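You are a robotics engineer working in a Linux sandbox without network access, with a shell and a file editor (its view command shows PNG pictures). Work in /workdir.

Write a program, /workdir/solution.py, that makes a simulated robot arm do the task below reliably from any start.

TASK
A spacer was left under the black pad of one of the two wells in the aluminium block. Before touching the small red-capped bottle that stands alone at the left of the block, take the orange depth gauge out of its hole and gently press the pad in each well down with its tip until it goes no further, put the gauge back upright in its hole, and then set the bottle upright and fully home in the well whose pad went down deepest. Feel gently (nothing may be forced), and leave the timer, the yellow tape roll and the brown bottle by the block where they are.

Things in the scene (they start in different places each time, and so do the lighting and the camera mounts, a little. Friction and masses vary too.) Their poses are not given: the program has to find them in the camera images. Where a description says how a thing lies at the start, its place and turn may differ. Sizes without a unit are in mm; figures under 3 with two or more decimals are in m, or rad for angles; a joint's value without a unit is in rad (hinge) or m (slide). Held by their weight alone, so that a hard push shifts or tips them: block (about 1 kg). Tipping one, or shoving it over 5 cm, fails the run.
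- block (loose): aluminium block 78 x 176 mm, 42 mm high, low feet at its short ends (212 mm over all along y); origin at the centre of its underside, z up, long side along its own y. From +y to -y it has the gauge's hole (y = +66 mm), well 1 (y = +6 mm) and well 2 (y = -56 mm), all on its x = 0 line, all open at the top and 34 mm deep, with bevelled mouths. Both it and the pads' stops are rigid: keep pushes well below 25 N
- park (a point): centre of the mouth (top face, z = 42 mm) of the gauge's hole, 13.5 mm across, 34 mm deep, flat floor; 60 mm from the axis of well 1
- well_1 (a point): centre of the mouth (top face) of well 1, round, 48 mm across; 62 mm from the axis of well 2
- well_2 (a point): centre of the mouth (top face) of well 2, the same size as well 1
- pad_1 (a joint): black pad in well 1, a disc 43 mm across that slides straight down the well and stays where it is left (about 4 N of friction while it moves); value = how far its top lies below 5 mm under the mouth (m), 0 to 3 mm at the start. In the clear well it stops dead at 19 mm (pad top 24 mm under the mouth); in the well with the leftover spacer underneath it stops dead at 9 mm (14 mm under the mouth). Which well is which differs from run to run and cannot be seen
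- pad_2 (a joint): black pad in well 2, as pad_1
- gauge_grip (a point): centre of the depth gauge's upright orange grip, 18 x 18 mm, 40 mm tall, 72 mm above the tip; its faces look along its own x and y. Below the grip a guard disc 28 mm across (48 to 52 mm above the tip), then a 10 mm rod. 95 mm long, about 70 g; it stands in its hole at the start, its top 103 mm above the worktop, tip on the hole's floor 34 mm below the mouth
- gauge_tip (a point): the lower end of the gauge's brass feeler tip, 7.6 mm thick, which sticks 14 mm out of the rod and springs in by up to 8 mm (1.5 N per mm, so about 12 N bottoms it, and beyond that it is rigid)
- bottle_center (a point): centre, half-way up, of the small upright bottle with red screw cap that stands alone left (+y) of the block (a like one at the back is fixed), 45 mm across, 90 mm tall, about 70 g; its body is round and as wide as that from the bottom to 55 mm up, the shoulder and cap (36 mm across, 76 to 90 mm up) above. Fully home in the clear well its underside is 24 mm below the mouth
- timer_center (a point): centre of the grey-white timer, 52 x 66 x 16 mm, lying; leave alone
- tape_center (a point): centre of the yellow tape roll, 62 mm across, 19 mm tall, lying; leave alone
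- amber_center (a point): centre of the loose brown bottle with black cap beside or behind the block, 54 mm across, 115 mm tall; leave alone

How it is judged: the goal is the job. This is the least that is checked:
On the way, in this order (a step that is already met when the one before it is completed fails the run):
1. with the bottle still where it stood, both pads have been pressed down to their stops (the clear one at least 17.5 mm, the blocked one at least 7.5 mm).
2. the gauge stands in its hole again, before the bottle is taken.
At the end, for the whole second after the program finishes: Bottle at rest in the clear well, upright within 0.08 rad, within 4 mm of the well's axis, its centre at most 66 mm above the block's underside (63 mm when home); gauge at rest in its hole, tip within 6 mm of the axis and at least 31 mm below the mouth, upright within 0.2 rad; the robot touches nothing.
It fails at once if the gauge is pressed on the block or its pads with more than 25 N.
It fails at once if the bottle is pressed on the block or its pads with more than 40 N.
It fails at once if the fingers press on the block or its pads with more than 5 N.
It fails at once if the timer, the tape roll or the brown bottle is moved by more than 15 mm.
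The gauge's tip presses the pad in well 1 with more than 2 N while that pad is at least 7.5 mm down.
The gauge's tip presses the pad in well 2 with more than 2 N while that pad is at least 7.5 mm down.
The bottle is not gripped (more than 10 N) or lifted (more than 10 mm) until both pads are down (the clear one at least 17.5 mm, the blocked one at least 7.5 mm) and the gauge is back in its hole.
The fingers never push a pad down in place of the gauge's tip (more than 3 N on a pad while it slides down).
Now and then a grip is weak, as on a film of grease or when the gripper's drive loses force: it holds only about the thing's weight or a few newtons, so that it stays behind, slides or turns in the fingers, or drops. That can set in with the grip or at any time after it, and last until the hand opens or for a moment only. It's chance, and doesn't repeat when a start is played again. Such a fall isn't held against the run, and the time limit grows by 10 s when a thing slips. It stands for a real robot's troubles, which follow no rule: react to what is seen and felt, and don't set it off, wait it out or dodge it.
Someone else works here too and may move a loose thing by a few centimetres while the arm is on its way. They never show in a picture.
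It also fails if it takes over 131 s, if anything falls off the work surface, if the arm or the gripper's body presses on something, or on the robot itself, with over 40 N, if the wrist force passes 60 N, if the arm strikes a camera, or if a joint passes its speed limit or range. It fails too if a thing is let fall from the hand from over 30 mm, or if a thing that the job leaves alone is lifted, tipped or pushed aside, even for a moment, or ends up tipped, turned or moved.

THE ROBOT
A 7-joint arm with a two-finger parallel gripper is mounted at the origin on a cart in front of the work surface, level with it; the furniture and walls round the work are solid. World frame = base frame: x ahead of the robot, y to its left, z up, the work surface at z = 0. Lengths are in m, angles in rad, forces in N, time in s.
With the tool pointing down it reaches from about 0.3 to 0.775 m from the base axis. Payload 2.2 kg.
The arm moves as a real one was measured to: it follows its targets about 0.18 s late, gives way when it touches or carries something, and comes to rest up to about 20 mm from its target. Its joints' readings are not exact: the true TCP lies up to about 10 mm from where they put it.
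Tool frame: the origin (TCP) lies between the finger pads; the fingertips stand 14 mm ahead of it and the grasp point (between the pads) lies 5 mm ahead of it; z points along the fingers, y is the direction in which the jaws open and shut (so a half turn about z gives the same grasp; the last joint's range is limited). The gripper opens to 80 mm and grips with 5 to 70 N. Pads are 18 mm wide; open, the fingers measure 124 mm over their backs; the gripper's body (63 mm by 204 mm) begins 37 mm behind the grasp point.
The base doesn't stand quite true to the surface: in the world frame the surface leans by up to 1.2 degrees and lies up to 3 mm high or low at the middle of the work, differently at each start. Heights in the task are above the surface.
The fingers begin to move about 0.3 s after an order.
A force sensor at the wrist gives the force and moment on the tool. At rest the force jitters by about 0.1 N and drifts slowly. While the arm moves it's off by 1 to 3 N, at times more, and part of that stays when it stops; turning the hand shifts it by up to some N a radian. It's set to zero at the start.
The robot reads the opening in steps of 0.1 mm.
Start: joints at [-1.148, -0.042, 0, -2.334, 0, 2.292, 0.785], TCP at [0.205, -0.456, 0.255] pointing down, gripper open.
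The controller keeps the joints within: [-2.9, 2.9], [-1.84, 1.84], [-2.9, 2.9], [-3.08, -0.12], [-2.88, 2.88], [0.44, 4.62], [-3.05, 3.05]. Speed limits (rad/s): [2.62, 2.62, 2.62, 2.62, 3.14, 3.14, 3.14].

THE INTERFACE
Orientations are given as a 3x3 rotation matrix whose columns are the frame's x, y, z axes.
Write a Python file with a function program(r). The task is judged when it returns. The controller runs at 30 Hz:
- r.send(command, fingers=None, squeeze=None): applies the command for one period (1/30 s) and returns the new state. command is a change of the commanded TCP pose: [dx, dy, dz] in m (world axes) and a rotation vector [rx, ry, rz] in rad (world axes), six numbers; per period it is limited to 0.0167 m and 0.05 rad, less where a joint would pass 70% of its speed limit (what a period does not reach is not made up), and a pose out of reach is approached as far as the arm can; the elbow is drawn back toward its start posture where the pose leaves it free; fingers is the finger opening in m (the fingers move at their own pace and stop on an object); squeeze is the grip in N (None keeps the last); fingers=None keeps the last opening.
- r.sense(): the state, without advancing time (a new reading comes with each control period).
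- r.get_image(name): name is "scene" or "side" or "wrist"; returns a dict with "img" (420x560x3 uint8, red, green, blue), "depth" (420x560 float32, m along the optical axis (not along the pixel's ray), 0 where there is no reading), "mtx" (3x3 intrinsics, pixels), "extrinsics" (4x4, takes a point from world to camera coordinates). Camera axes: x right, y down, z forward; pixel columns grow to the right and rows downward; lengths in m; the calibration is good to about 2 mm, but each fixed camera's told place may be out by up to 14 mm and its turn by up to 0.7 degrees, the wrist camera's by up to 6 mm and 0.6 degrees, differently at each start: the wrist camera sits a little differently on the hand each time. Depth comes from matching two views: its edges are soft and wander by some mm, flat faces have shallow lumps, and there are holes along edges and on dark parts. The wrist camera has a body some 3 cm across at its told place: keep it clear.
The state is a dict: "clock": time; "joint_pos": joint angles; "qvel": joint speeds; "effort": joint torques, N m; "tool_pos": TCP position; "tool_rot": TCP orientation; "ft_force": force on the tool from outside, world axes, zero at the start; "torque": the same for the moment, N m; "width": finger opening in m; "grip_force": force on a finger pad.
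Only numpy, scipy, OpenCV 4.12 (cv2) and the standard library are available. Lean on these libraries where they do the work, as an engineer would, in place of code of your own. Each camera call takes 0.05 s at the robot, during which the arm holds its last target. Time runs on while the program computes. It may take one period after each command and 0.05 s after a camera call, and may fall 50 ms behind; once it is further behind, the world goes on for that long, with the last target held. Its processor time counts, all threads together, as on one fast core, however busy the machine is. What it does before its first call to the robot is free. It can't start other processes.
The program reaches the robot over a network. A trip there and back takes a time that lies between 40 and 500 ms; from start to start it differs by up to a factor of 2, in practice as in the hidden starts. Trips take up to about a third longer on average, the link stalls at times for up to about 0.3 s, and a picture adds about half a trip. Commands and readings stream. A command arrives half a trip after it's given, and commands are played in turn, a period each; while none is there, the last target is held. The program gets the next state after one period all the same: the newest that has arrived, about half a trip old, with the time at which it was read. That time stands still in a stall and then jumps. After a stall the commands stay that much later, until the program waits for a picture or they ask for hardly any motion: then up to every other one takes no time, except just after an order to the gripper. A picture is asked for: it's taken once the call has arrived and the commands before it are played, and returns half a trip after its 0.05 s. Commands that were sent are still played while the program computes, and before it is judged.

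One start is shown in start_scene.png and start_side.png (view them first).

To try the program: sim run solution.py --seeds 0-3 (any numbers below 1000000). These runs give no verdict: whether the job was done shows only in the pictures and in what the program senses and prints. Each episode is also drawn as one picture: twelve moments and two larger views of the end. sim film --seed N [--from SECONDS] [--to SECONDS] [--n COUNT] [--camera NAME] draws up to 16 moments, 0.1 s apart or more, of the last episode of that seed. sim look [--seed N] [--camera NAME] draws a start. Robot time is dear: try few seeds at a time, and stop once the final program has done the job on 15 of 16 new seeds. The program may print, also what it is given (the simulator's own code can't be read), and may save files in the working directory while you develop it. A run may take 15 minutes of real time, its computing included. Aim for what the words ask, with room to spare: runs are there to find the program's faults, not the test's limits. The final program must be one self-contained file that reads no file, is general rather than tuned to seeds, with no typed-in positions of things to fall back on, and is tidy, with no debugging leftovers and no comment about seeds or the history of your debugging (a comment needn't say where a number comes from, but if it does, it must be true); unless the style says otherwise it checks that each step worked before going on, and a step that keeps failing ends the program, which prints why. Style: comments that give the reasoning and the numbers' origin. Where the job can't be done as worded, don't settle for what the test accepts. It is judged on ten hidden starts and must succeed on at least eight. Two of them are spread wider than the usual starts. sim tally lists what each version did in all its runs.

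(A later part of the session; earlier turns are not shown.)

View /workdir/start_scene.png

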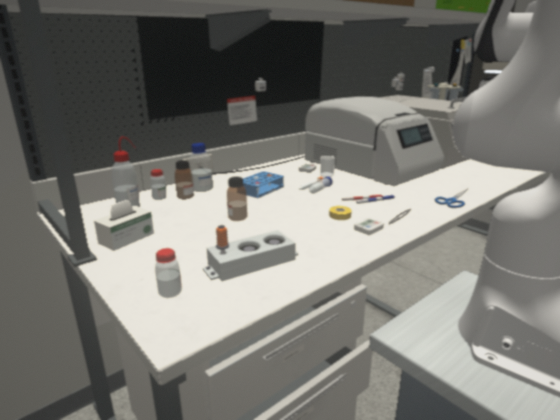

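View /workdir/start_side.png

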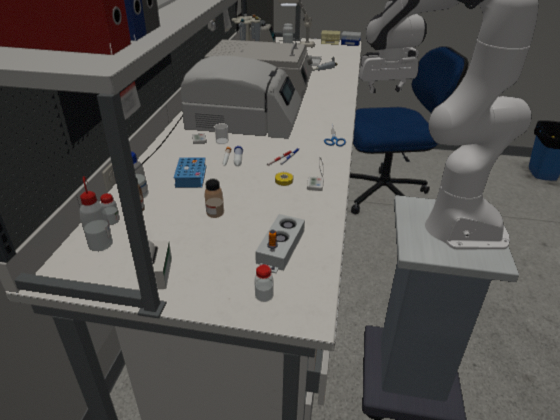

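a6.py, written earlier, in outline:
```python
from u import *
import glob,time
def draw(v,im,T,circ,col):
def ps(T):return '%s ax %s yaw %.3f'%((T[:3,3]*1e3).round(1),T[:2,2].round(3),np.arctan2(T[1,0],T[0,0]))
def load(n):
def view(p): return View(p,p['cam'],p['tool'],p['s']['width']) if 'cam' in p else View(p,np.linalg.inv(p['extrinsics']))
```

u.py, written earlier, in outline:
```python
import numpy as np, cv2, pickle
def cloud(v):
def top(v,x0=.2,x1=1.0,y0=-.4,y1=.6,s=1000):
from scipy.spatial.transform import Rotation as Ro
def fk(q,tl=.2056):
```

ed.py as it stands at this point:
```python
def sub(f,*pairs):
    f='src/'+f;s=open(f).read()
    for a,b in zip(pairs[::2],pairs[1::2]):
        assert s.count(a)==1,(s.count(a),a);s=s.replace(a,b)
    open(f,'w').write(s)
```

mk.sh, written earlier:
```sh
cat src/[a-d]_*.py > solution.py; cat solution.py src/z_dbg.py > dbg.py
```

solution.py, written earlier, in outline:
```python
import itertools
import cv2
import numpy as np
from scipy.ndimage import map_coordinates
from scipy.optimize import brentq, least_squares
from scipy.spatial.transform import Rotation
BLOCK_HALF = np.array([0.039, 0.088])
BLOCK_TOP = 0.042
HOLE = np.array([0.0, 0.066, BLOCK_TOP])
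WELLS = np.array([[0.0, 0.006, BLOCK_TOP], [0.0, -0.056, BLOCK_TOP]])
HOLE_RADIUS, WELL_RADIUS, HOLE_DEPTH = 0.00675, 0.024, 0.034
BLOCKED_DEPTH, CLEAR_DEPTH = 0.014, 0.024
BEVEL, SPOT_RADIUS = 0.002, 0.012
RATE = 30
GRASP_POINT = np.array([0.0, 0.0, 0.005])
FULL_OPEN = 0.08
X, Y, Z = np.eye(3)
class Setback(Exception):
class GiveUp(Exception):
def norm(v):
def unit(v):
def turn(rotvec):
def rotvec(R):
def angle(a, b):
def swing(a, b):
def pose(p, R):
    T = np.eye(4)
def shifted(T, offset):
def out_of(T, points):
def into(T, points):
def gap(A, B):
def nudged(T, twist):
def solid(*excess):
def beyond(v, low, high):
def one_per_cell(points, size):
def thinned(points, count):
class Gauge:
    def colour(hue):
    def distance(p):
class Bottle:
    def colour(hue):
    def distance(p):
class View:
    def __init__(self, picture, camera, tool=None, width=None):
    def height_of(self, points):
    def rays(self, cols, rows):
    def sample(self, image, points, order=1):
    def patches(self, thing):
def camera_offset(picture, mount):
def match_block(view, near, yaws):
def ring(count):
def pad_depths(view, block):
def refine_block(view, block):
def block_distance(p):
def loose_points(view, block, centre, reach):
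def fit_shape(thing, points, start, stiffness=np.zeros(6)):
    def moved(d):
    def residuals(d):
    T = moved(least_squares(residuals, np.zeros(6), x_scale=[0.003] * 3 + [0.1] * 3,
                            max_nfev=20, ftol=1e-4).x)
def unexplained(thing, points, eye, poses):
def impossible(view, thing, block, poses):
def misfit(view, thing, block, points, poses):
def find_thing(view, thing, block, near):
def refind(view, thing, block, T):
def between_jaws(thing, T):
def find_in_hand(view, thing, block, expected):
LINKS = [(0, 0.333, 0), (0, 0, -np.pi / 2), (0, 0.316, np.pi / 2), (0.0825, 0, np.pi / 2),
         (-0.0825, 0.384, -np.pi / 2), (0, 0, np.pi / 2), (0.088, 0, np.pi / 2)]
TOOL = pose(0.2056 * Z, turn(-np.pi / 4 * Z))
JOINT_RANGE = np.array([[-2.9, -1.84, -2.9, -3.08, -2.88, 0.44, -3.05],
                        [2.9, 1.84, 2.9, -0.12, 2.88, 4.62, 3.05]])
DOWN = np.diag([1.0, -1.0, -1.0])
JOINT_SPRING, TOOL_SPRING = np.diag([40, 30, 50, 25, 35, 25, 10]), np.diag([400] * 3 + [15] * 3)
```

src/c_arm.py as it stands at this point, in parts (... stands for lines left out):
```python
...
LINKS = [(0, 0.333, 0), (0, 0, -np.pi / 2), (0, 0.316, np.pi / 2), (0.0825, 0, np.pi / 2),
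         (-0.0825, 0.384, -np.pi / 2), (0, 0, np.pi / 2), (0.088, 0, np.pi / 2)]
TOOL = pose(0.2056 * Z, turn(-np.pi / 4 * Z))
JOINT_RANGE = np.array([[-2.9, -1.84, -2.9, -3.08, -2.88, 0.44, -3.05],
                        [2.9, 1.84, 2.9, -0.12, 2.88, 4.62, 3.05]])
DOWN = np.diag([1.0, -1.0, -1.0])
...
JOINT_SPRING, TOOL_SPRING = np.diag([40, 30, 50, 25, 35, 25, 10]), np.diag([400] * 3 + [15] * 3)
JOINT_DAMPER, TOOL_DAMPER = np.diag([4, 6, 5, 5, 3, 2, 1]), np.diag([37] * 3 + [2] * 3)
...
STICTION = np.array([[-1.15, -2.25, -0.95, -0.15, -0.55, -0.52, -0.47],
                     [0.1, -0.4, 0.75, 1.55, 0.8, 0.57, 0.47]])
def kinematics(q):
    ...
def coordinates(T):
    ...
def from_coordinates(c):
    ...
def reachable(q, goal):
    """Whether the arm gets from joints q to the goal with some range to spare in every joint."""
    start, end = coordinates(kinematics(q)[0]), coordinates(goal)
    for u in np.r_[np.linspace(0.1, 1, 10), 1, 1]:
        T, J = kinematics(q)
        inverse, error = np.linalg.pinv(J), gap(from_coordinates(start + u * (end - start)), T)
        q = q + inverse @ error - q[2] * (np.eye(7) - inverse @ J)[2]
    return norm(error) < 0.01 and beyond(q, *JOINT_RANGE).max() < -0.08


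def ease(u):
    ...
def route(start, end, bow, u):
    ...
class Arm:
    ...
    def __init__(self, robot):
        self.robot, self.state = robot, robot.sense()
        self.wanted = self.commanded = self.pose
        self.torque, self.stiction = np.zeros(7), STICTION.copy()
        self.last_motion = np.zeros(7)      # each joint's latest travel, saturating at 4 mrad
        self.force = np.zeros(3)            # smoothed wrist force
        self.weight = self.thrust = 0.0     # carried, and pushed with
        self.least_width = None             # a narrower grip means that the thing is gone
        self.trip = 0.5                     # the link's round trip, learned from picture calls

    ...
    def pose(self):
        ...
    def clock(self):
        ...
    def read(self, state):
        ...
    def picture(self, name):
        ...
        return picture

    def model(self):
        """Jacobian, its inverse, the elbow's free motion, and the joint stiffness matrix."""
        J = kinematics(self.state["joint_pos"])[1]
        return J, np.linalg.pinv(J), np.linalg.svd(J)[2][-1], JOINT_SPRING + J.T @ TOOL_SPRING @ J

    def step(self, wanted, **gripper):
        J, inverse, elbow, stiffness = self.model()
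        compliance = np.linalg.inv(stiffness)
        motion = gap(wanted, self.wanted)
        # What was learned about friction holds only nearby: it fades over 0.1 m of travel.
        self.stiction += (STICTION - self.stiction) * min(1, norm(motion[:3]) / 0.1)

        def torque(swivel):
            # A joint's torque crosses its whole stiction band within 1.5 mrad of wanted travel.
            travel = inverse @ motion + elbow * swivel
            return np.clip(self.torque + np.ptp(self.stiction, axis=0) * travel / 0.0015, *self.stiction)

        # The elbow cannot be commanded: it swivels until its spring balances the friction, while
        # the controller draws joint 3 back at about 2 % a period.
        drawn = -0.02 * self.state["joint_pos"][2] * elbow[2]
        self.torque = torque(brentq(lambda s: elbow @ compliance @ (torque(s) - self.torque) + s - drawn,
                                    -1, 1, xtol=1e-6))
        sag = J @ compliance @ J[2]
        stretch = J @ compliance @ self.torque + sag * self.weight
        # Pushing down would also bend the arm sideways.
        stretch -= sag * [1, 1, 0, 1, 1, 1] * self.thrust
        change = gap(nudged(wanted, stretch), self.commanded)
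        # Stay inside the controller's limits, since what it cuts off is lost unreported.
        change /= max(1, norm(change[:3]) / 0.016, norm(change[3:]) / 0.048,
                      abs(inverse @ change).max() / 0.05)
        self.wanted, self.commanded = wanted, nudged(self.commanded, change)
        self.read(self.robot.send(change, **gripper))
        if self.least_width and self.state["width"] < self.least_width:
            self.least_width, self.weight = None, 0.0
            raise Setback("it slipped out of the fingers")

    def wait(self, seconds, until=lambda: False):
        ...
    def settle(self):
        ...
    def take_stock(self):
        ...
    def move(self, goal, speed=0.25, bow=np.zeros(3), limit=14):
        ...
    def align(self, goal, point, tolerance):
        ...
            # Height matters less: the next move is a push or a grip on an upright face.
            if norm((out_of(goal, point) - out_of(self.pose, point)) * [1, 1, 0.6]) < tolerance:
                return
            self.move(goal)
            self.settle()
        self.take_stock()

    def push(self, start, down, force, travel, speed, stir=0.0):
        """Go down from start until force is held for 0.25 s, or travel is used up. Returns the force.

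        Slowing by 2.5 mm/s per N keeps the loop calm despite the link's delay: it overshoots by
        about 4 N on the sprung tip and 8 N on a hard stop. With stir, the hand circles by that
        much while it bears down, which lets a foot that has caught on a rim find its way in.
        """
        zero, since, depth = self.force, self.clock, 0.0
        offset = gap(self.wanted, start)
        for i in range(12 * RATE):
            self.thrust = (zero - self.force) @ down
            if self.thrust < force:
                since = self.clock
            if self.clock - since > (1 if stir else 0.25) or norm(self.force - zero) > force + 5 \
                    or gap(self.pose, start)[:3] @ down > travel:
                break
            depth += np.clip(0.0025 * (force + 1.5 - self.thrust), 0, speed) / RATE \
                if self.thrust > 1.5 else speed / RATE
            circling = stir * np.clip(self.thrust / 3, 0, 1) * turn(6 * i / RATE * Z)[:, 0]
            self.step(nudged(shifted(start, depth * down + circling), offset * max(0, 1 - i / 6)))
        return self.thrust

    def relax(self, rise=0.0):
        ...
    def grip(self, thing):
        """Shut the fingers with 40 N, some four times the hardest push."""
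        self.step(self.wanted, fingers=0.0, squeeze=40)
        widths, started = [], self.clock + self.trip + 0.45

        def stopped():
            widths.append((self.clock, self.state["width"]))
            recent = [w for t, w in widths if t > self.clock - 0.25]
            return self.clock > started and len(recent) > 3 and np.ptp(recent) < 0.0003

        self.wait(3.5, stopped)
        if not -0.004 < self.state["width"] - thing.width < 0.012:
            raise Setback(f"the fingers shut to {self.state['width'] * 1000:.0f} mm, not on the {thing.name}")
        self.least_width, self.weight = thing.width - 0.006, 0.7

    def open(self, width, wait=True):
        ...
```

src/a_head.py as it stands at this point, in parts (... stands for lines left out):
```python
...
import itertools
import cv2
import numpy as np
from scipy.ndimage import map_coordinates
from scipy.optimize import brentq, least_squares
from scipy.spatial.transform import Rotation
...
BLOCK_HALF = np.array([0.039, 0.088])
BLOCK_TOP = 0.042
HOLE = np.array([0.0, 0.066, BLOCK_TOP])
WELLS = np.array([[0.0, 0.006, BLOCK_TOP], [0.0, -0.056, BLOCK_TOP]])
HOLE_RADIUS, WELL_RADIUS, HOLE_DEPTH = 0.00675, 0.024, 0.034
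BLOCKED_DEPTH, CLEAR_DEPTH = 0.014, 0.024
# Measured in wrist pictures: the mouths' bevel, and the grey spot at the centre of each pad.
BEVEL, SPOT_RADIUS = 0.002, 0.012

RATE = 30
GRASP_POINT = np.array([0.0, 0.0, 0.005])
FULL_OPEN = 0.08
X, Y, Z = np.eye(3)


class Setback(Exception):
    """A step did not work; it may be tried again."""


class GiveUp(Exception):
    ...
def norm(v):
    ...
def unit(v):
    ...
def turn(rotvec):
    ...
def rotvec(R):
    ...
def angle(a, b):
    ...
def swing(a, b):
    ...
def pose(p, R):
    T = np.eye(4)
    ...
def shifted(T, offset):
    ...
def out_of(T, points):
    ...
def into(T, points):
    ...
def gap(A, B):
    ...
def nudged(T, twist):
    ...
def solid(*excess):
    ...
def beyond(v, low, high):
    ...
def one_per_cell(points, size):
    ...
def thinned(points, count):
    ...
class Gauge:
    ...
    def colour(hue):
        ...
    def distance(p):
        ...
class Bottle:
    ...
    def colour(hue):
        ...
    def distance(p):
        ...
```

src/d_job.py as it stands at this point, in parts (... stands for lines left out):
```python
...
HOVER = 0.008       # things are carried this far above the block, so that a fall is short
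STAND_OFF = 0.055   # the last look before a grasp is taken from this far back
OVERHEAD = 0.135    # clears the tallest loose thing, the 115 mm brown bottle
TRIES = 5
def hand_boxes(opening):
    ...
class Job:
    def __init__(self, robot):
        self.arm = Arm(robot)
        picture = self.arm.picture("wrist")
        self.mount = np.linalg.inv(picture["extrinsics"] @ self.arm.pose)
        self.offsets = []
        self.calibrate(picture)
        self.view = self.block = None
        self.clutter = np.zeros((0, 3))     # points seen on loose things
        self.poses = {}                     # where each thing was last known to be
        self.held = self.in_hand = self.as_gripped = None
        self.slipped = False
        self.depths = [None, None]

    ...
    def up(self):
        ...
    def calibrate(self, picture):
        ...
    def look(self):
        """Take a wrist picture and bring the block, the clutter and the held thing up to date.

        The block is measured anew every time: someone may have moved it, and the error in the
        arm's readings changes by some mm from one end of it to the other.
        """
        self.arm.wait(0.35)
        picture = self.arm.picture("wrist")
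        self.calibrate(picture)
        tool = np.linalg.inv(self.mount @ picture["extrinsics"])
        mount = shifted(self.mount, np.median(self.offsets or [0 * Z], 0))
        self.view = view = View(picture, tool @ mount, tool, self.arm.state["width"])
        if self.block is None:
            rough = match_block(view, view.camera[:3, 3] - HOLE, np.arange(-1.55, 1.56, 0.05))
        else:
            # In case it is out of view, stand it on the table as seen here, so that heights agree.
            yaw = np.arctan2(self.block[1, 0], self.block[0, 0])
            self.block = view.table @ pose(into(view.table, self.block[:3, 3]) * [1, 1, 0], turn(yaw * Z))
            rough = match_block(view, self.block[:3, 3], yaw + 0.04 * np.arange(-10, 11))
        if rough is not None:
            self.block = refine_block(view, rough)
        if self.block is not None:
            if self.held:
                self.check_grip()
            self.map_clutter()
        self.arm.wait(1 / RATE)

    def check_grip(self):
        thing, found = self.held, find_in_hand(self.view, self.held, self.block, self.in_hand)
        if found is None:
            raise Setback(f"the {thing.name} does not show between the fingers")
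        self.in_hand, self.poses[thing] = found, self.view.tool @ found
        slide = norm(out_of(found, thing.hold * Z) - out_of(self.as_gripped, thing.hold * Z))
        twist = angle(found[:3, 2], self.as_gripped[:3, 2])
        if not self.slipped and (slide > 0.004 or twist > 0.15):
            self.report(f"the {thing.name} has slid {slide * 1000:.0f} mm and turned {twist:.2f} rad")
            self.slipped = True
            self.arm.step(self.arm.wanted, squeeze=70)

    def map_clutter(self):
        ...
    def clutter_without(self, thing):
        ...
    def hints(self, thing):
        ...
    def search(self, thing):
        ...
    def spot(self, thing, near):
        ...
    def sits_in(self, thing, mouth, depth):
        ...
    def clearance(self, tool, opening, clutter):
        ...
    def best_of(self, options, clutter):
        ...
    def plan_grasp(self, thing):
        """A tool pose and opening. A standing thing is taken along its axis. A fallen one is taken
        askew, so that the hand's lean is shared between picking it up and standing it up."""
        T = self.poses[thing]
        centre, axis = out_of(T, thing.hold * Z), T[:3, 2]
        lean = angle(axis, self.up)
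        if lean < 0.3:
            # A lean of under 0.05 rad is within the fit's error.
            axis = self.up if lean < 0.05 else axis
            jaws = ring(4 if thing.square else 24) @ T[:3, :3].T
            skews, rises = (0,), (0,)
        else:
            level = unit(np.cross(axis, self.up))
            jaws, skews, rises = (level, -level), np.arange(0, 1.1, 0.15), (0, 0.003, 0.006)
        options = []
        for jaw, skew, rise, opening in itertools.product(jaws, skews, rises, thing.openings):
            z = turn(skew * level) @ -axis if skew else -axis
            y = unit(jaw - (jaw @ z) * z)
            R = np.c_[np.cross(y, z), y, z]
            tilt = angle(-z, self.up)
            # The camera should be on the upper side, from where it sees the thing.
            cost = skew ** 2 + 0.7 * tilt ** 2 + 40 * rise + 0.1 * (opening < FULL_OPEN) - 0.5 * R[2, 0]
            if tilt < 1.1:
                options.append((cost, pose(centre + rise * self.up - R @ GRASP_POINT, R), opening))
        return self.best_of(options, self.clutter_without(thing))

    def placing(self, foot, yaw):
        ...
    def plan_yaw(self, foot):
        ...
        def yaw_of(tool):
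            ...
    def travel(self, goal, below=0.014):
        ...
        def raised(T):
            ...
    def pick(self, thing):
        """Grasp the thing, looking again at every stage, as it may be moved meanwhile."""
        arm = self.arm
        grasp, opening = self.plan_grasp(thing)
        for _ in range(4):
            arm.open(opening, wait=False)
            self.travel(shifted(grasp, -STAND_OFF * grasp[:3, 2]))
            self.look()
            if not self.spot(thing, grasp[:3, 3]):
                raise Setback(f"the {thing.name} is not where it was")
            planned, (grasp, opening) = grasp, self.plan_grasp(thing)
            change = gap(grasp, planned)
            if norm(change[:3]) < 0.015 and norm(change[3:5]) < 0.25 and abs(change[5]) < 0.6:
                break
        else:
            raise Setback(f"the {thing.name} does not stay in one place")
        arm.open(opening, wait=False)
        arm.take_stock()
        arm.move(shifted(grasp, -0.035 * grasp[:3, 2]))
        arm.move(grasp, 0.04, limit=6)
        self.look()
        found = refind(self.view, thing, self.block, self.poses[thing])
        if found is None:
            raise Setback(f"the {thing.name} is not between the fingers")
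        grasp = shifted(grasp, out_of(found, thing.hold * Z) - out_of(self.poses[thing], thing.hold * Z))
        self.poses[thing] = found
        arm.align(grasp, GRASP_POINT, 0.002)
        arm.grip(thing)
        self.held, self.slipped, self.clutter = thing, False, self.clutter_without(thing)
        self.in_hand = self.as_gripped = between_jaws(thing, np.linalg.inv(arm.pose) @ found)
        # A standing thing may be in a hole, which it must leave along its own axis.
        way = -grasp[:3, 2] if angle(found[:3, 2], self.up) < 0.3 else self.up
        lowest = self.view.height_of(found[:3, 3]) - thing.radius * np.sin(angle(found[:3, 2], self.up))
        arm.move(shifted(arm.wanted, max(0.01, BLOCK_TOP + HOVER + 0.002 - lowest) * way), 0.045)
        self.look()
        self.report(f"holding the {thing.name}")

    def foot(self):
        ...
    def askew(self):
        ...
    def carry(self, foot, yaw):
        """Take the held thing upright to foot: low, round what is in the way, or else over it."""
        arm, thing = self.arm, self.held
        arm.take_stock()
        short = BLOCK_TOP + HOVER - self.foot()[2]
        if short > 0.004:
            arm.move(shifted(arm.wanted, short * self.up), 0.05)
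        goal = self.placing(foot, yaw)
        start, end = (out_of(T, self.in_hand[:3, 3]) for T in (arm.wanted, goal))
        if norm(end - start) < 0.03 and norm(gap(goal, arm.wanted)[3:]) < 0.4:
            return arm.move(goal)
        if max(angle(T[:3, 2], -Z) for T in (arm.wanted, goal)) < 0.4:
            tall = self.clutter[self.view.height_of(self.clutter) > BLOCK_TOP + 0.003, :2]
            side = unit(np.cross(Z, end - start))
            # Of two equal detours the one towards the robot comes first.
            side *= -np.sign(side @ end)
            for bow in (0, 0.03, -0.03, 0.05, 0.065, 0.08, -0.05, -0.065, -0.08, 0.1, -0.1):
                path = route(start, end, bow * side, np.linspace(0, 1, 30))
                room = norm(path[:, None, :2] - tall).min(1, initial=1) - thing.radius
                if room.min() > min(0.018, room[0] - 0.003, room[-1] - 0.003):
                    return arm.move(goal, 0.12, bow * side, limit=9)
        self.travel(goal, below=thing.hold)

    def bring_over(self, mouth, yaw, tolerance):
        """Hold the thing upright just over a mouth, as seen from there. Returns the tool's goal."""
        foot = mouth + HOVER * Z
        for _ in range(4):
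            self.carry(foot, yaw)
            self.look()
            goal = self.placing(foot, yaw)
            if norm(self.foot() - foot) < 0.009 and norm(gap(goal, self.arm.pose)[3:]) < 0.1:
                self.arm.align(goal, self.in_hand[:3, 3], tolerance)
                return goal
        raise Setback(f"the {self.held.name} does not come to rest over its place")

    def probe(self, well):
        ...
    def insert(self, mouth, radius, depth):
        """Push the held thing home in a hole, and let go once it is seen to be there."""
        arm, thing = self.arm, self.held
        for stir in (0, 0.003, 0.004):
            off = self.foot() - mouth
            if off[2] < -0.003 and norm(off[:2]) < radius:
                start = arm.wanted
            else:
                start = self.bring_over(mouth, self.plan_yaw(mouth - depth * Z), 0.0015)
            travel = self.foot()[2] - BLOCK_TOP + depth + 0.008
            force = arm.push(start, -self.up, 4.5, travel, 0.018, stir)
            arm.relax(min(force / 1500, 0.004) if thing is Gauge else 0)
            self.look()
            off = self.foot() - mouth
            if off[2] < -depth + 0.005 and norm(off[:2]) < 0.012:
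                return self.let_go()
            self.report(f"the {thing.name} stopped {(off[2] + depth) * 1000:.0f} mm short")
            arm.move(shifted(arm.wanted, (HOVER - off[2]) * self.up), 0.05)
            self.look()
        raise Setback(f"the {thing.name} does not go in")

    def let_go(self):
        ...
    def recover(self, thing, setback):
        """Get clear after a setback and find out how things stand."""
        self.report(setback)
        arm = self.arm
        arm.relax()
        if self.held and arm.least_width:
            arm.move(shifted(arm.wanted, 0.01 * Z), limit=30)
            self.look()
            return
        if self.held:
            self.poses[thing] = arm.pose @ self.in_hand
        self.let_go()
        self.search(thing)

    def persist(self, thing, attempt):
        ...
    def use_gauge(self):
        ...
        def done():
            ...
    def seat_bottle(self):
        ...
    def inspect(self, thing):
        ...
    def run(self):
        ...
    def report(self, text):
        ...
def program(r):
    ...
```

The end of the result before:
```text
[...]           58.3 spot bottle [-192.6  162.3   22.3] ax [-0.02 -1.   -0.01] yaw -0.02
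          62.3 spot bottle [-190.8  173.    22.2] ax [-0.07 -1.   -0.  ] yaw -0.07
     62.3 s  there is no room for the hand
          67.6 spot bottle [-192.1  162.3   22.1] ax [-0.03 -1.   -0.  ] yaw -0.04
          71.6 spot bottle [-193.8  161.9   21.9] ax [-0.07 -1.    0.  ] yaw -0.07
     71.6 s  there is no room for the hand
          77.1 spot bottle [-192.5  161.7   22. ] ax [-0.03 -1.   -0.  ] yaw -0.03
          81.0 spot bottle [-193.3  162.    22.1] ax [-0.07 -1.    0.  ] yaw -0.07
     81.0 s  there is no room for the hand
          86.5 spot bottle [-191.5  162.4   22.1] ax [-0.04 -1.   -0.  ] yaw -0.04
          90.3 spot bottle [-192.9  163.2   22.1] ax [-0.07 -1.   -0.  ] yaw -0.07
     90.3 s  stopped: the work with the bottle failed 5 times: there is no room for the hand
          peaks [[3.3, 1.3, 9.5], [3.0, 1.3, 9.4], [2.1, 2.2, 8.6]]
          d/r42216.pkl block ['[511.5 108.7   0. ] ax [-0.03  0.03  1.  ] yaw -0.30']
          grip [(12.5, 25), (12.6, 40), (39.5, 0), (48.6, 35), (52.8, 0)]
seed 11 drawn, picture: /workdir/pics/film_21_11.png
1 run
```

```bash
cd /workdir; python3 - <<'E'
from a6 import *
import shutil
sheet(79917,28,60);shutil.copy('w.png','t.png');sheet(25506,25,68)
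for n,a,b in((79917,25,60),(25506,25,112),(42216,55,63)):
    L,I=load(n)
    for p in I:
        if a<p['s']['clock']<b and 'tool' in p:print(round(p['s']['clock'],1),ps(p['tool']),p['s']['joint_pos'].round(2),'B',ps(p['block']),(out_of(p['block'],HOLE)*1e3).round(1))
    V=np.array([l[2]['qvel'] for l in L]);i=abs(V).max(1).argmax();print(L[i][2]['clock'],V[i])
E
```

View /workdir/t.png

View /workdir/w.png

```text
29.0 [465.9  29.8 340.8] ax [ 0.383 -0.005] yaw 0.003 [ 0.03 -0.42  0.04 -2.62 -0.03  2.59  0.87] B [482.3   9.8   3.5] ax [-0.013  0.024] yaw 0.339 [459.8  73.   43.8]
34.7 [396.3 161.7  64.1] ax [ 0.504 -0.276] yaw 2.692 [ 0.21  0.27  0.22 -2.57 -1.76  2.6   0.19] B [482.3   9.8  -0.9] ax [ 0.005 -0.   ] yaw 0.339 [460.5  72.   41.3]
38.0 [424.  157.6  21.2] ax [ 0.523 -0.271] yaw 2.657 [ 0.31  0.44  0.09 -2.45 -1.91  2.61  0.35] B [482.3   9.8  -0.5] ax [0.004 0.003] yaw 0.339 [460.5  72.1  41.4]
42.2 [426.9 159.   67.7] ax [ 0.521 -0.266] yaw 2.655 [ 0.36  0.3   0.03 -2.5  -1.77  2.67  0.2 ] B [474.3  29.8  -0.2] ax [0.004 0.002] yaw 0.379 [450.   91.2  41.7]
47.6 [454.2  86.1 122.9] ax [-0.775  0.418] yaw 2.662 [ 0.02  0.65 -0.03 -1.79  0.44  1.43 -2.06] B [474.3  29.8  -2.3] ax [-0.022  0.006] yaw 0.380 [449.   91.3  38.8]
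54.1 [457.5  85.7 116.3] ax [-0.761  0.415] yaw 2.707 [-0.17  0.66  0.19 -1.81  0.35  1.5  -2.01] B [474.3  29.8  -2.8] ax [-0.023  0.005] yaw 0.380 [448.9  91.3  38.3]
55.9 [458.7  85.9 121.4] ax [-0.757  0.415] yaw 2.715 [-0.18  0.64  0.19 -1.81  0.35  1.5  -2.01] B [474.3  29.8  -2.9] ax [-0.023  0.005] yaw 0.380 [448.9  91.3  38.3]
57.9 [457.7  86.1 123.8] ax [-0.762  0.404] yaw 2.691 [-0.18  0.64  0.2  -1.81  0.34  1.5  -2.  ] B [474.3  29.8  -2.9] ax [-0.023  0.005] yaw 0.380 [448.9  91.3  38.3]
44.7583 [ 0.2234  0.0012 -0.3633  0.0011  1.6896 -0.0014 -1.6546]
26.7 [528.4  43.5 338.7] ax [0.38  0.012] yaw -0.009 [ 0.07 -0.21  0.01 -2.43 -0.04  2.6   0.9 ] B [545.   19.7   1.3] ax [-0.016  0.027] yaw 0.217 [530.2  85.3  41.3]
31.1 [625.7  90.4  60.4] ax [-0.014 -0.622] yaw 1.503 [ 0.4   0.78 -0.13 -1.67 -0.64  2.1   0.01] B [545.   19.7   0.3] ax [0.007 0.004] yaw 0.217 [531.1  84.4  42.1]
34.3 [627.8  63.4  27.8] ax [-0.04  -0.598] yaw 1.486 [ 0.44  0.85 -0.23 -1.67 -0.54  2.2  -0.05] B [545.   19.8   1.7] ax [0.013 0.015] yaw 0.217 [531.4  84.9  42.9]
41.5 [630.5  64.4  68. ] ax [-0.033 -0.606] yaw 1.483 [ 0.51  0.78 -0.31 -1.7  -0.49  2.17 -0.1 ] B [545.   19.8   0.7] ax [0.007 0.006] yaw 0.217 [531.1  84.5  42.4]
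46.7 [527.2  68.8 125.9] ax [0.048 0.855] yaw 1.494 [-0.26  0.44  0.13 -2.17  1.17  2.03 -1.74] B [545.1  19.7  -3. ] ax [-0.015  0.024] yaw 0.217 [530.2  85.1  37.2]
55.6 [530.8  70.6 116.1] ax [0.075 0.86 ] yaw 1.539 [-0.49  0.49  0.37 -2.18  1.12  2.14 -1.77] B [545.1  19.7  -3.2] ax [-0.017  0.025] yaw 0.217 [530.2  85.1  36.9]
57.3 [532.   70.8 120.9] ax [0.078 0.859] yaw 1.543 [-0.49  0.48  0.38 -2.18  1.12  2.14 -1.76] B [545.1  19.7  -3.2] ax [-0.017  0.025] yaw 0.217 [530.2  85.1  36.9]
59.1 [530.1  69.9 124.2] ax [0.069 0.853] yaw 1.563 [-0.49  0.47  0.38 -2.18  1.11  2.14 -1.76] B [545.1  19.7  -3.2] ax [-0.017  0.025] yaw 0.217 [530.2  85.1  37. ]
66.8 [525.8  71.7 102.6] ax [0.065 0.862] yaw 1.532 [-0.52  0.53  0.4  -2.18  1.11  2.16 -1.78] B [545.1  19.7  -3.1] ax [-0.017  0.024] yaw 0.218 [530.1  85.1  37. ]
68.8 [529.3  71.2 125.2] ax [0.072 0.858] yaw 1.547 [-0.52  0.47  0.4  -2.19  1.11  2.14 -1.75] B [545.1  19.7  -3.1] ax [-0.017  0.025] yaw 0.218 [530.1  85.1  37. ]
70.4 [528.8  70.2 124.4] ax [0.067 0.854] yaw 1.557 [-0.52  0.47  0.4  -2.19  1.1   2.14 -1.75] B [545.1  19.7  -3.2] ax [-0.017  0.024] yaw 0.218 [530.1  85.1  37. ]
78.3 [526.6  72.1 102.9] ax [0.061 0.859] yaw 1.541 [-0.52  0.53  0.41 -2.17  1.1   2.16 -1.77] B [545.1  19.7  -3.1] ax [-0.017  0.024] yaw 0.218 [530.1  85.1  37. ]
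80.3 [529.2  71.2 124.7] ax [0.066 0.855] yaw 1.553 [-0.52  0.47  0.41 -2.19  1.1   2.14 -1.75] B [545.1  19.7  -3.2] ax [-0.017  0.024] yaw 0.218 [530.1  85.1  37. ]
82.2 [531.8  70.5 134. ] ax [0.071 0.854] yaw 1.573 [-0.52  0.45  0.41 -2.19  1.1   2.13 -1.74] B [545.1  19.7  -3.2] ax [-0.017  0.025] yaw 0.218 [530.1  85.1  36.9]
84.0 [527.8  70.5 126.6] ax [0.067 0.854] yaw 1.546 [-0.52  0.47  0.41 -2.19  1.1   2.14 -1.74] B [545.1  19.7  -3.2] ax [-0.017  0.024] yaw 0.219 [530.1  85.1  37. ]
91.4 [526.7  71.5 102.7] ax [0.061 0.861] yaw 1.541 [-0.52  0.53  0.41 -2.17  1.1   2.16 -1.77] B [545.1  19.7  -3.2] ax [-0.017  0.024] yaw 0.219 [530.1  85.1  37. ]
93.3 [530.   70.1 125.3] ax [0.068 0.856] yaw 1.555 [-0.52  0.47  0.41 -2.18  1.1   2.14 -1.75] B [545.1  19.7  -3.2] ax [-0.017  0.024] yaw 0.219 [530.1  85.1  36.9]
95.0 [529.4  69.4 124.4] ax [0.065 0.854] yaw 1.561 [-0.52  0.47  0.41 -2.18  1.09  2.14 -1.75] B [545.1  19.7  -3.2] ax [-0.017  0.025] yaw 0.219 [530.1  85.1  37. ]
104.2 [526.3  72.4  80.6] ax [0.064 0.863] yaw 1.534 [-0.54  0.6   0.43 -2.16  1.09  2.2  -1.8 ] B [545.1  19.7  -3.2] ax [-0.017  0.025] yaw 0.219 [530.   85.1  37. ]
107.5 [524.3  23.4 107.1] ax [0.066 0.86 ] yaw 1.538 [-0.62  0.53  0.41 -2.16  1.01  2.11 -1.76] B [536.8  23.7  -4.3] ax [-0.016  0.025] yaw 0.158 [525.8  89.9  35.8]
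111.3 [519.7  95.7 141.9] ax [ 0.01  -0.026] yaw 1.563 [ 0.02  0.25  0.15 -2.3  -0.12  2.55 -0.51] B [543.4  25.8  -0.5] ax [-0.011  0.007] yaw 0.195 [530.2  90.8  40.9]
110.35 [ 0.7164 -0.0101 -0.3816 -0.0549 -1.6013  0.3042  1.5784]
58.3 [474.3  72.1 340.3] ax [0.381 0.013] yaw -0.007 [ 0.19 -0.37 -0.04 -2.58 -0.12  2.59  1.03] B [508.6 107.3  -1.6] ax [-0.029  0.03 ] yaw -0.314 [527.8 171.3  39. ]
62.3 [333.4 199.1  46.3] ax [0.29  0.778] yaw 1.250 [ 1.95 -1.35 -2.15 -2.88  0.08  3.65 -1.16] B [508.4 107.4   3.3] ax [-0.051  0.025] yaw -0.314 [526.6 171.2  44.7]
66.5083 [-1.7082  0.2399  1.8394  0.0012 -1.327  -0.3296  2.1822]
```

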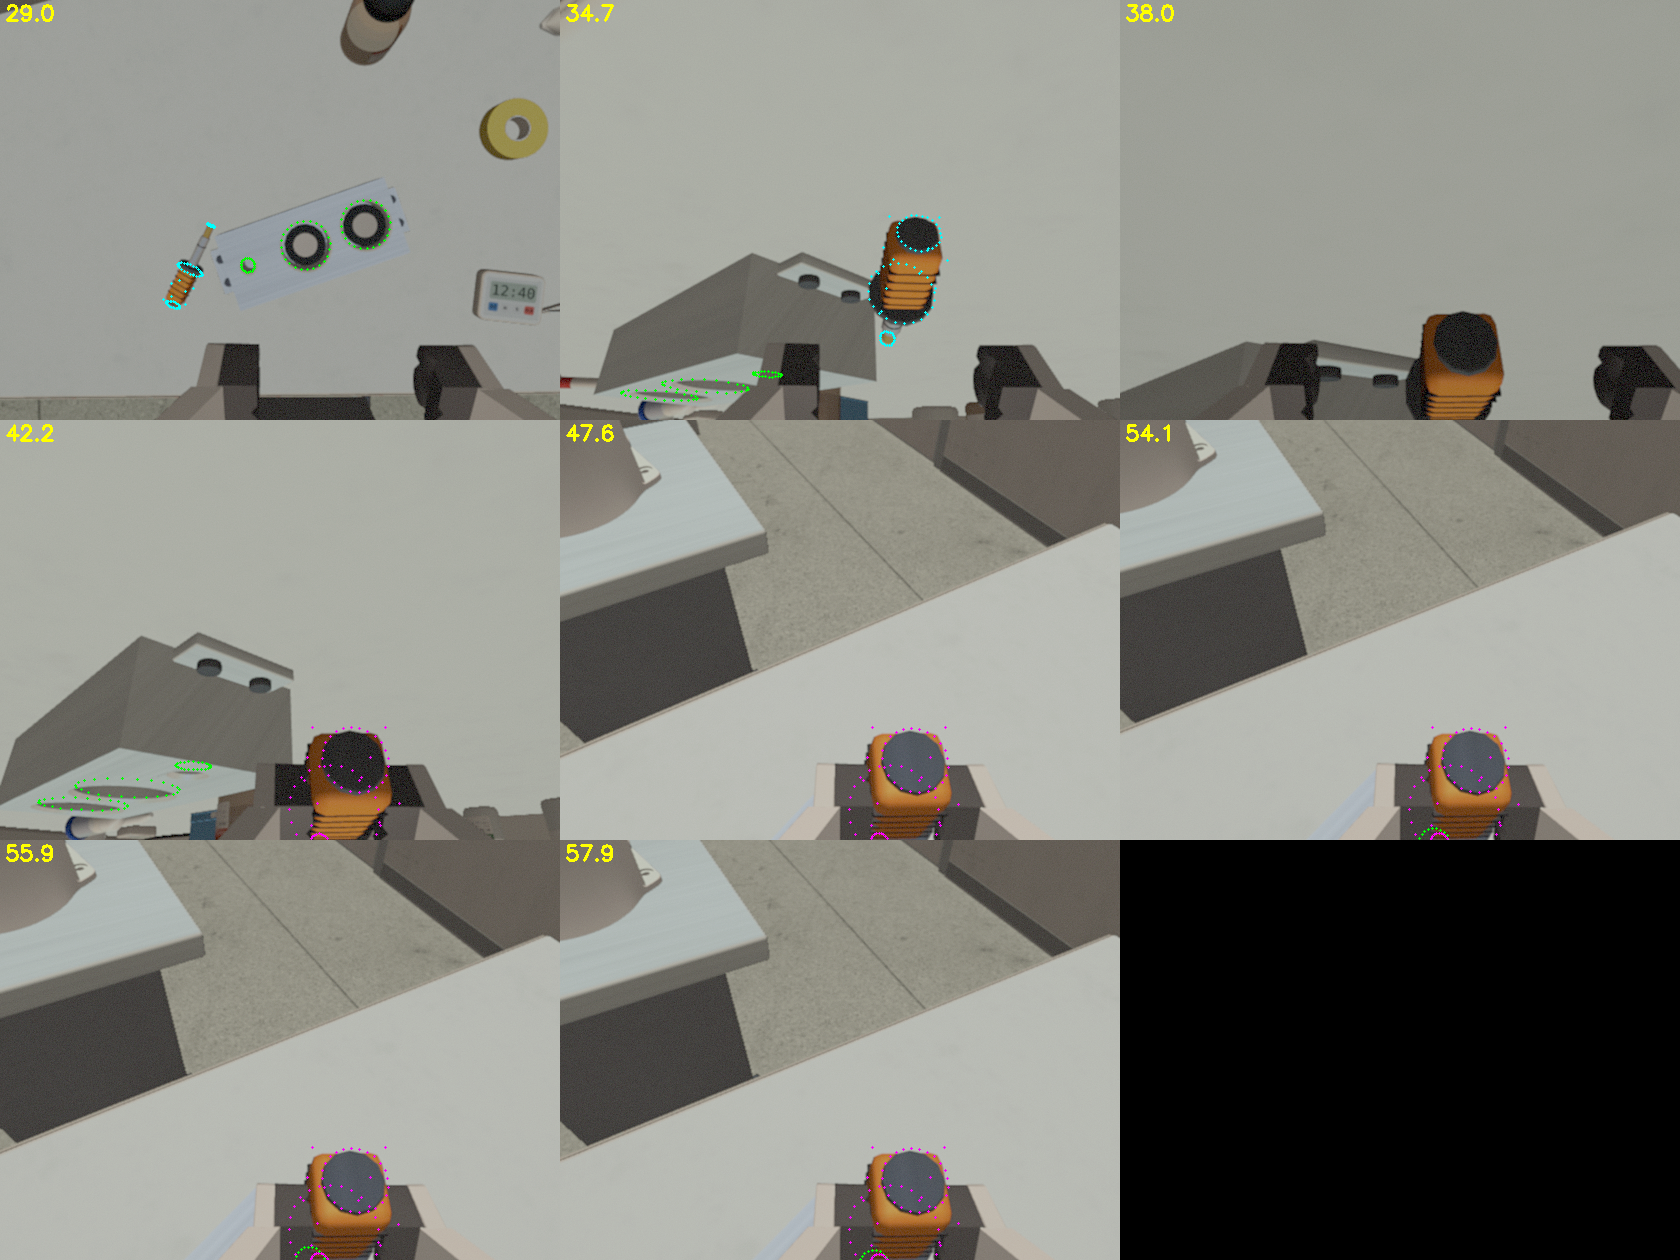

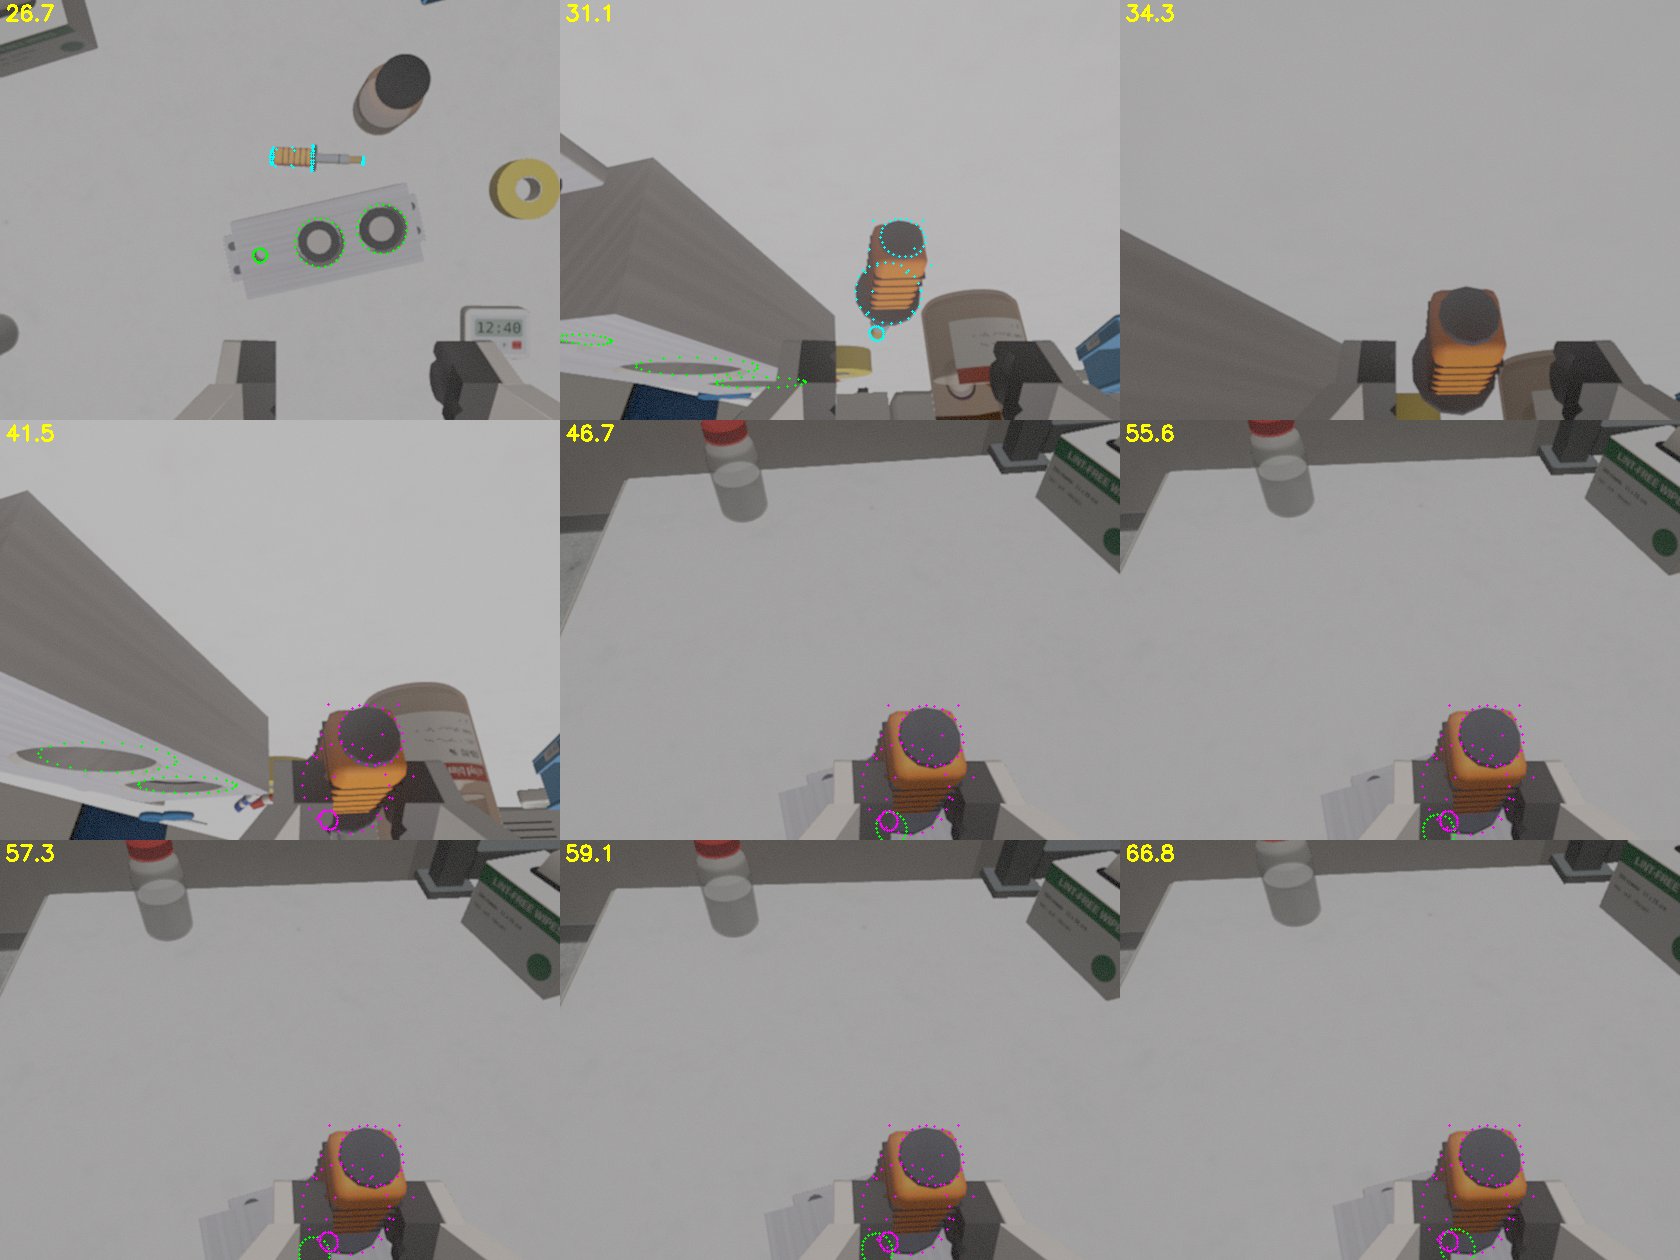

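```bash
cd /workdir; python3 - <<'E'
from u import *
q0=np.array([-1.148, -0.042, 0, -2.334, 0, 2.292, 0.785])
for q in ([-0.52,0.47,0.41,-2.18,1.1,2.14,-1.75],[-0.18,0.64,0.2,-1.81,0.34,1.5,-2.]):
    q=np.array(q);n=np.linalg.svd(fk(q)[2])[2][-1];print(n*(q0-q),(n*(q0-q))[1:6].sum())
from ed import sub
sub('c_arm.py',"DOWN = np","""# The controller draws joints 2 to 6 back to the start posture, at about 2 % a period.
POSTURE = np.array([0, -0.042, 0, -2.334, 0, 2.292, 0])
DRAW = 0.02 * np.array([0, 1, 1, 1, 1, 1, 0])
DOWN = np""",'''    for u in np.r_[np.linspace(0.1, 1, 10), 1, 1]:''','''    for u in np.r_[np.linspace(0.1, 1, 10), np.ones(5)]:''',
'''        q = q + inverse @ error - q[2] * (np.eye(7) - inverse @ J)[2]
    return norm(error) < 0.01 and beyond(q, *JOINT_RANGE).max() < -0.08''','''        q = q + inverse @ error + (np.eye(7) - inverse @ J) @ (10 * DRAW * (POSTURE - q))
        if beyond(q, *JOINT_RANGE).max() > -0.03 and u > 0.3:
            return False
    # Beyond 1.1 rad of joint 3 the elbow would swing out low to the side.
    return norm(error) < 0.01 and beyond(q, *JOINT_RANGE).max() < -0.1 and abs(q[2]) < 1.1''',
'''balances the friction, while
        # the controller draws joint 3 back at about 2 % a period.
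        drawn = -0.02 * self.state["joint_pos"][2] * elbow[2]''','''balances the friction.
        drawn = elbow @ (DRAW * (POSTURE - self.state["joint_pos"]))''',
"speed, stir=0.0):","speed, give=0.0, stir=0.0):",
''' With stir, the hand circles by that
        much while it bears down, which lets a foot that has caught on a rim find its way in.''',''' The hand yields to side forces by
        give (m/s per N), so that a bevel can guide it. With stir, it circles by that much while it
        bears down, which lets a foot that has caught on a rim find its way in.''',
"        offset = gap(self.wanted, start)\n","        offset, aside = gap(self.wanted, start), np.zeros(3)\n",
"            circling =","""            side = self.force - zero + self.thrust * down
            # The first 0.6 N, and a third of the thrust, may be mere noise and friction.
            aside += give * unit(side + 1e-9) * max(0, norm(side) - 0.6 - self.thrust / 3) / RATE
            circling =""","depth * down + circling","depth * down + aside + circling",
'''        """Shut the fingers with 40 N, some four times the hardest push."""
        self.step(self.wanted, fingers=0.0, squeeze=40)''','''        """Shut the fingers on the thing. Returns whether they grip about as hard as ordered."""
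        self.squeeze = FIRM
        self.step(self.wanted, fingers=0.0)''',
"thing.width - 0.006, 0.7\n","thing.width - 0.006, 0.7\n        return self.state[\"grip_force\"] > FIRM / 2\n",
"def step(self, wanted, **gripper)","def step(self, wanted, fingers=None)",
"        self.read(self.robot.send(change, **gripper))\n","""        self.read(self.robot.send(change, fingers=fingers, squeeze=self.squeeze))
        if self.least_width and self.state["grip_force"] < FIRM / 2:
            self.squeeze = HARDEST
""","        self.trip = 0.5 ","        self.squeeze = FIRM\n        self.trip = 0.5 ")
sub('a_head.py',"FULL_OPEN = 0.08\n","FULL_OPEN = 0.08\nFIRM, HARDEST = 40, 70      # grips: some four times the hardest push; all there is, after a slip\n")
sub('d_job.py',"            self.slipped = True\n            self.arm.step(self.arm.wanted, squeeze=70)","            self.slipped, self.arm.squeeze = True, HARDEST",
"        arm.grip(thing)\n","""        if not arm.grip(thing):
            self.report("the grip is weak; gripping again")
            arm.open(thing.release)
            arm.grip(thing)
""",
'''        if rough is not None:
            self.block = refine_block(view, rough)''','''        # From low down the top face is seen too obliquely to be trusted.
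        self.block_seen = rough is not None and view.height_of(view.camera[:3, 3]) > BLOCK_TOP + 0.06
        if self.block_seen:
            self.block = refine_block(view, rough)''',
"        self.view = self.block = None\n","        self.view = self.block = None\n        self.block_seen = False\n",
'''        for _ in range(4):
            self.carry(foot, yaw)''','''        tool = self.placing(foot, yaw)
        if tool[2, 0] > 0.3:
            # Leaning this way the camera looks past the mouth, so find the block from further back.
            self.carry(foot - 0.06 * unit(tool[:3, 2] @ self.block[:3, :3] * [1, 1, 0]), yaw)
            self.look()
        for _ in range(4):
            self.carry(foot, yaw)''',
"(0, 0.003, 0.004)","(0.004 * self.askew(), 0.004, 0.007)","0.018, stir)","0.018, 0.003, stir)",
'''        self.let_go()
        self.search(thing)''','''        self.let_go()
        self.look()
        # Only a standing thing is fitted well enough from a chance view.
        if not self.spot(thing, self.poses[thing][:3, 3]) or angle(self.poses[thing][:3, 2], self.up) > 0.2:
            self.search(thing)''',"TRIES = 5","TRIES = 7","np.arange(0, 1.1, 0.15)","np.arange(0, 1.25, 0.15)",
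'''        if max(angle(T[:3, 2], -Z) for T in (arm.wanted, goal)) < 0.4:''','''        if norm(gap(goal, arm.wanted)[3:]) < 0.2 or max(angle(T[:3, 2], -Z) for T in (arm.wanted, goal)) < 0.4:''')
s=open('src/d_job.py').read().replace("        self.block_seen = False\n","").replace('''        self.block_seen = rough is not None and view.height_of(view.camera[:3, 3]) > BLOCK_TOP + 0.06
        if self.block_seen:''','''        if rough is not None and view.height_of(view.camera[:3, 3]) > BLOCK_TOP + 0.06:''');open('src/d_job.py','w').write(s)
E
sh mk.sh; cat > a8.py <<'E'
from a6 import load,ps
from solution import *
import types,time
for n,t,th in ((79917,29.0,Gauge),(25506,26.7,Gauge),(55691,67.8,Gauge),(42216,58.3,Bottle)):
    L,I=load(n);p=min(I,key=lambda p:abs(p['s']['clock']-t));j=Job.__new__(Job);j.view=View(p,p['cam'],p['tool'],.04);j.block=p['block'];j.clutter=p['clutter'];j.poses={th:p[th.name]}
    j.arm=types.SimpleNamespace(wanted=p['tool'],state=p['s'])
    for d in np.arange(0,6.2,.785):
        T=p[th.name];c=out_of(T,.07*Z);j.poses[th]=pose(c,turn(d*j.up))@shifted(T,-c);t0=time.process_time()
        try:g,o=j.plan_grasp(th);print(n,ps(g),'camup %.2f skew %.2f'%(g[2,0],angle(-g[:3,2],j.poses[th][:3,2])),o,round(time.process_time()-t0,2))
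        except Setback as e:print(n,e,time.process_time()-t0)
        if d==0:j.clutter=j.clutter_without(th)
E
OMP_NUM_THREADS=1 python3 a8.py
```

```text
[ 0.3972 -0.0604 -0.2737  0.0044  0.2839  0.0371  0.2982] -0.008748178206155928
[ 0.588  -0.0467 -0.136   0.0127  0.1003  0.0871  0.7053] 0.017394081017742535
79917 [426.6 148.1  20.9] ax [ 0.519 -0.27 ] yaw 2.696 camup -0.59 skew 1.05 0.045 0.06
79917 there is no room for the hand 0.022264437999999942
79917 there is no room for the hand 0.021988498999999995
79917 [438.4 135.1  18.7] ax [-0.129  0.393] yaw 1.900 camup 0.41 skew 1.20 0.08 0.03
79917 there is no room for the hand 0.02243232900000003
79917 there is no room for the hand 0.022900538000000026
79917 [440.4 153.9  19.3] ax [-0.379 -0.79 ] yaw -2.071 camup 0.88 skew 0.60 0.045 0.03
79917 [432.2 153.1  20.8] ax [ 0.192 -0.557] yaw 1.893 camup -0.59 skew 1.05 0.08 0.06
25506 [630.2  59.5  22. ] ax [-0.023 -0.616] yaw 1.498 camup -0.62 skew 1.05 0.045 0.04
25506 there is no room for the hand 0.03212994199999997
25506 there is no room for the hand 0.03340647200000002
25506 there is no room for the hand 0.03529482400000006
25506 there is no room for the hand 0.03683418399999994
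25506 there is no room for the hand 0.03541280400000013
25506 there is no room for the hand 0.034568983
25506 [637.5  56.6  21.7] ax [-0.52  -0.488] yaw -2.450 camup 0.71 skew 0.90 0.08 0.05
55691 [600.1  -9.3  64.8] ax [-0.034  0.864] yaw 1.630 camup 0.86 skew 0.45 0.08 0.04
55691 there is no room for the hand 0.060700953
55691 [608.7   2.4  66.8] ax [-0.429 -0.026] yaw -3.102 camup 0.43 skew 1.05 0.08 0.07
55691 [605.3   8.2  67. ] ax [-0.193 -0.228] yaw 0.825 camup -0.30 skew 1.20 0.08 0.08
55691 there is no room for the hand 0.060856462999999916
55691 [592.3   8.6  66.2] ax [ 0.425 -0.39 ] yaw -0.743 camup 0.58 skew 0.90 0.08 0.05
55691 [588.3   1.5  64.6] ax [0.872 0.032] yaw 0.057 camup 0.87 skew 0.45 0.08 0.04
55691 [591.9  -6.4  64.7] ax [0.593 0.635] yaw 0.848 camup 0.87 skew 0.45 0.08 0.04
42216 [347.5 243.4  15.3] ax [0.231 0.567] yaw 1.262 camup 0.61 skew 0.90 0.08 0.03
42216 [358.  243.   14.5] ax [-0.341  0.73 ] yaw 2.037 camup 0.81 skew 0.60 0.08 0.02
42216 [364.3 251.5  15.5] ax [-0.568  0.184] yaw 2.789 camup 0.60 skew 0.90 0.08 0.02
42216 [364.7 261.9  14.1] ax [-0.731 -0.375] yaw -2.752 camup 0.82 skew 0.60 0.08 0.02
42216 [356.6 269.1  13.7] ax [-0.26  -0.798] yaw -1.968 camup 0.84 skew 0.60 0.08 0.02
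42216 [346.5 267.1  15. ] ax [ 0.242 -0.479] yaw 2.008 camup -0.54 skew 1.05 0.08 0.07
42216 [340.1 260.   15. ] ax [ 0.499 -0.193] yaw 2.813 camup -0.53 skew 1.05 0.08 0.08
42216 [339.6 249.9  14.3] ax [0.684 0.297] yaw 0.489 camup 0.74 skew 0.75 0.08 0.02
```

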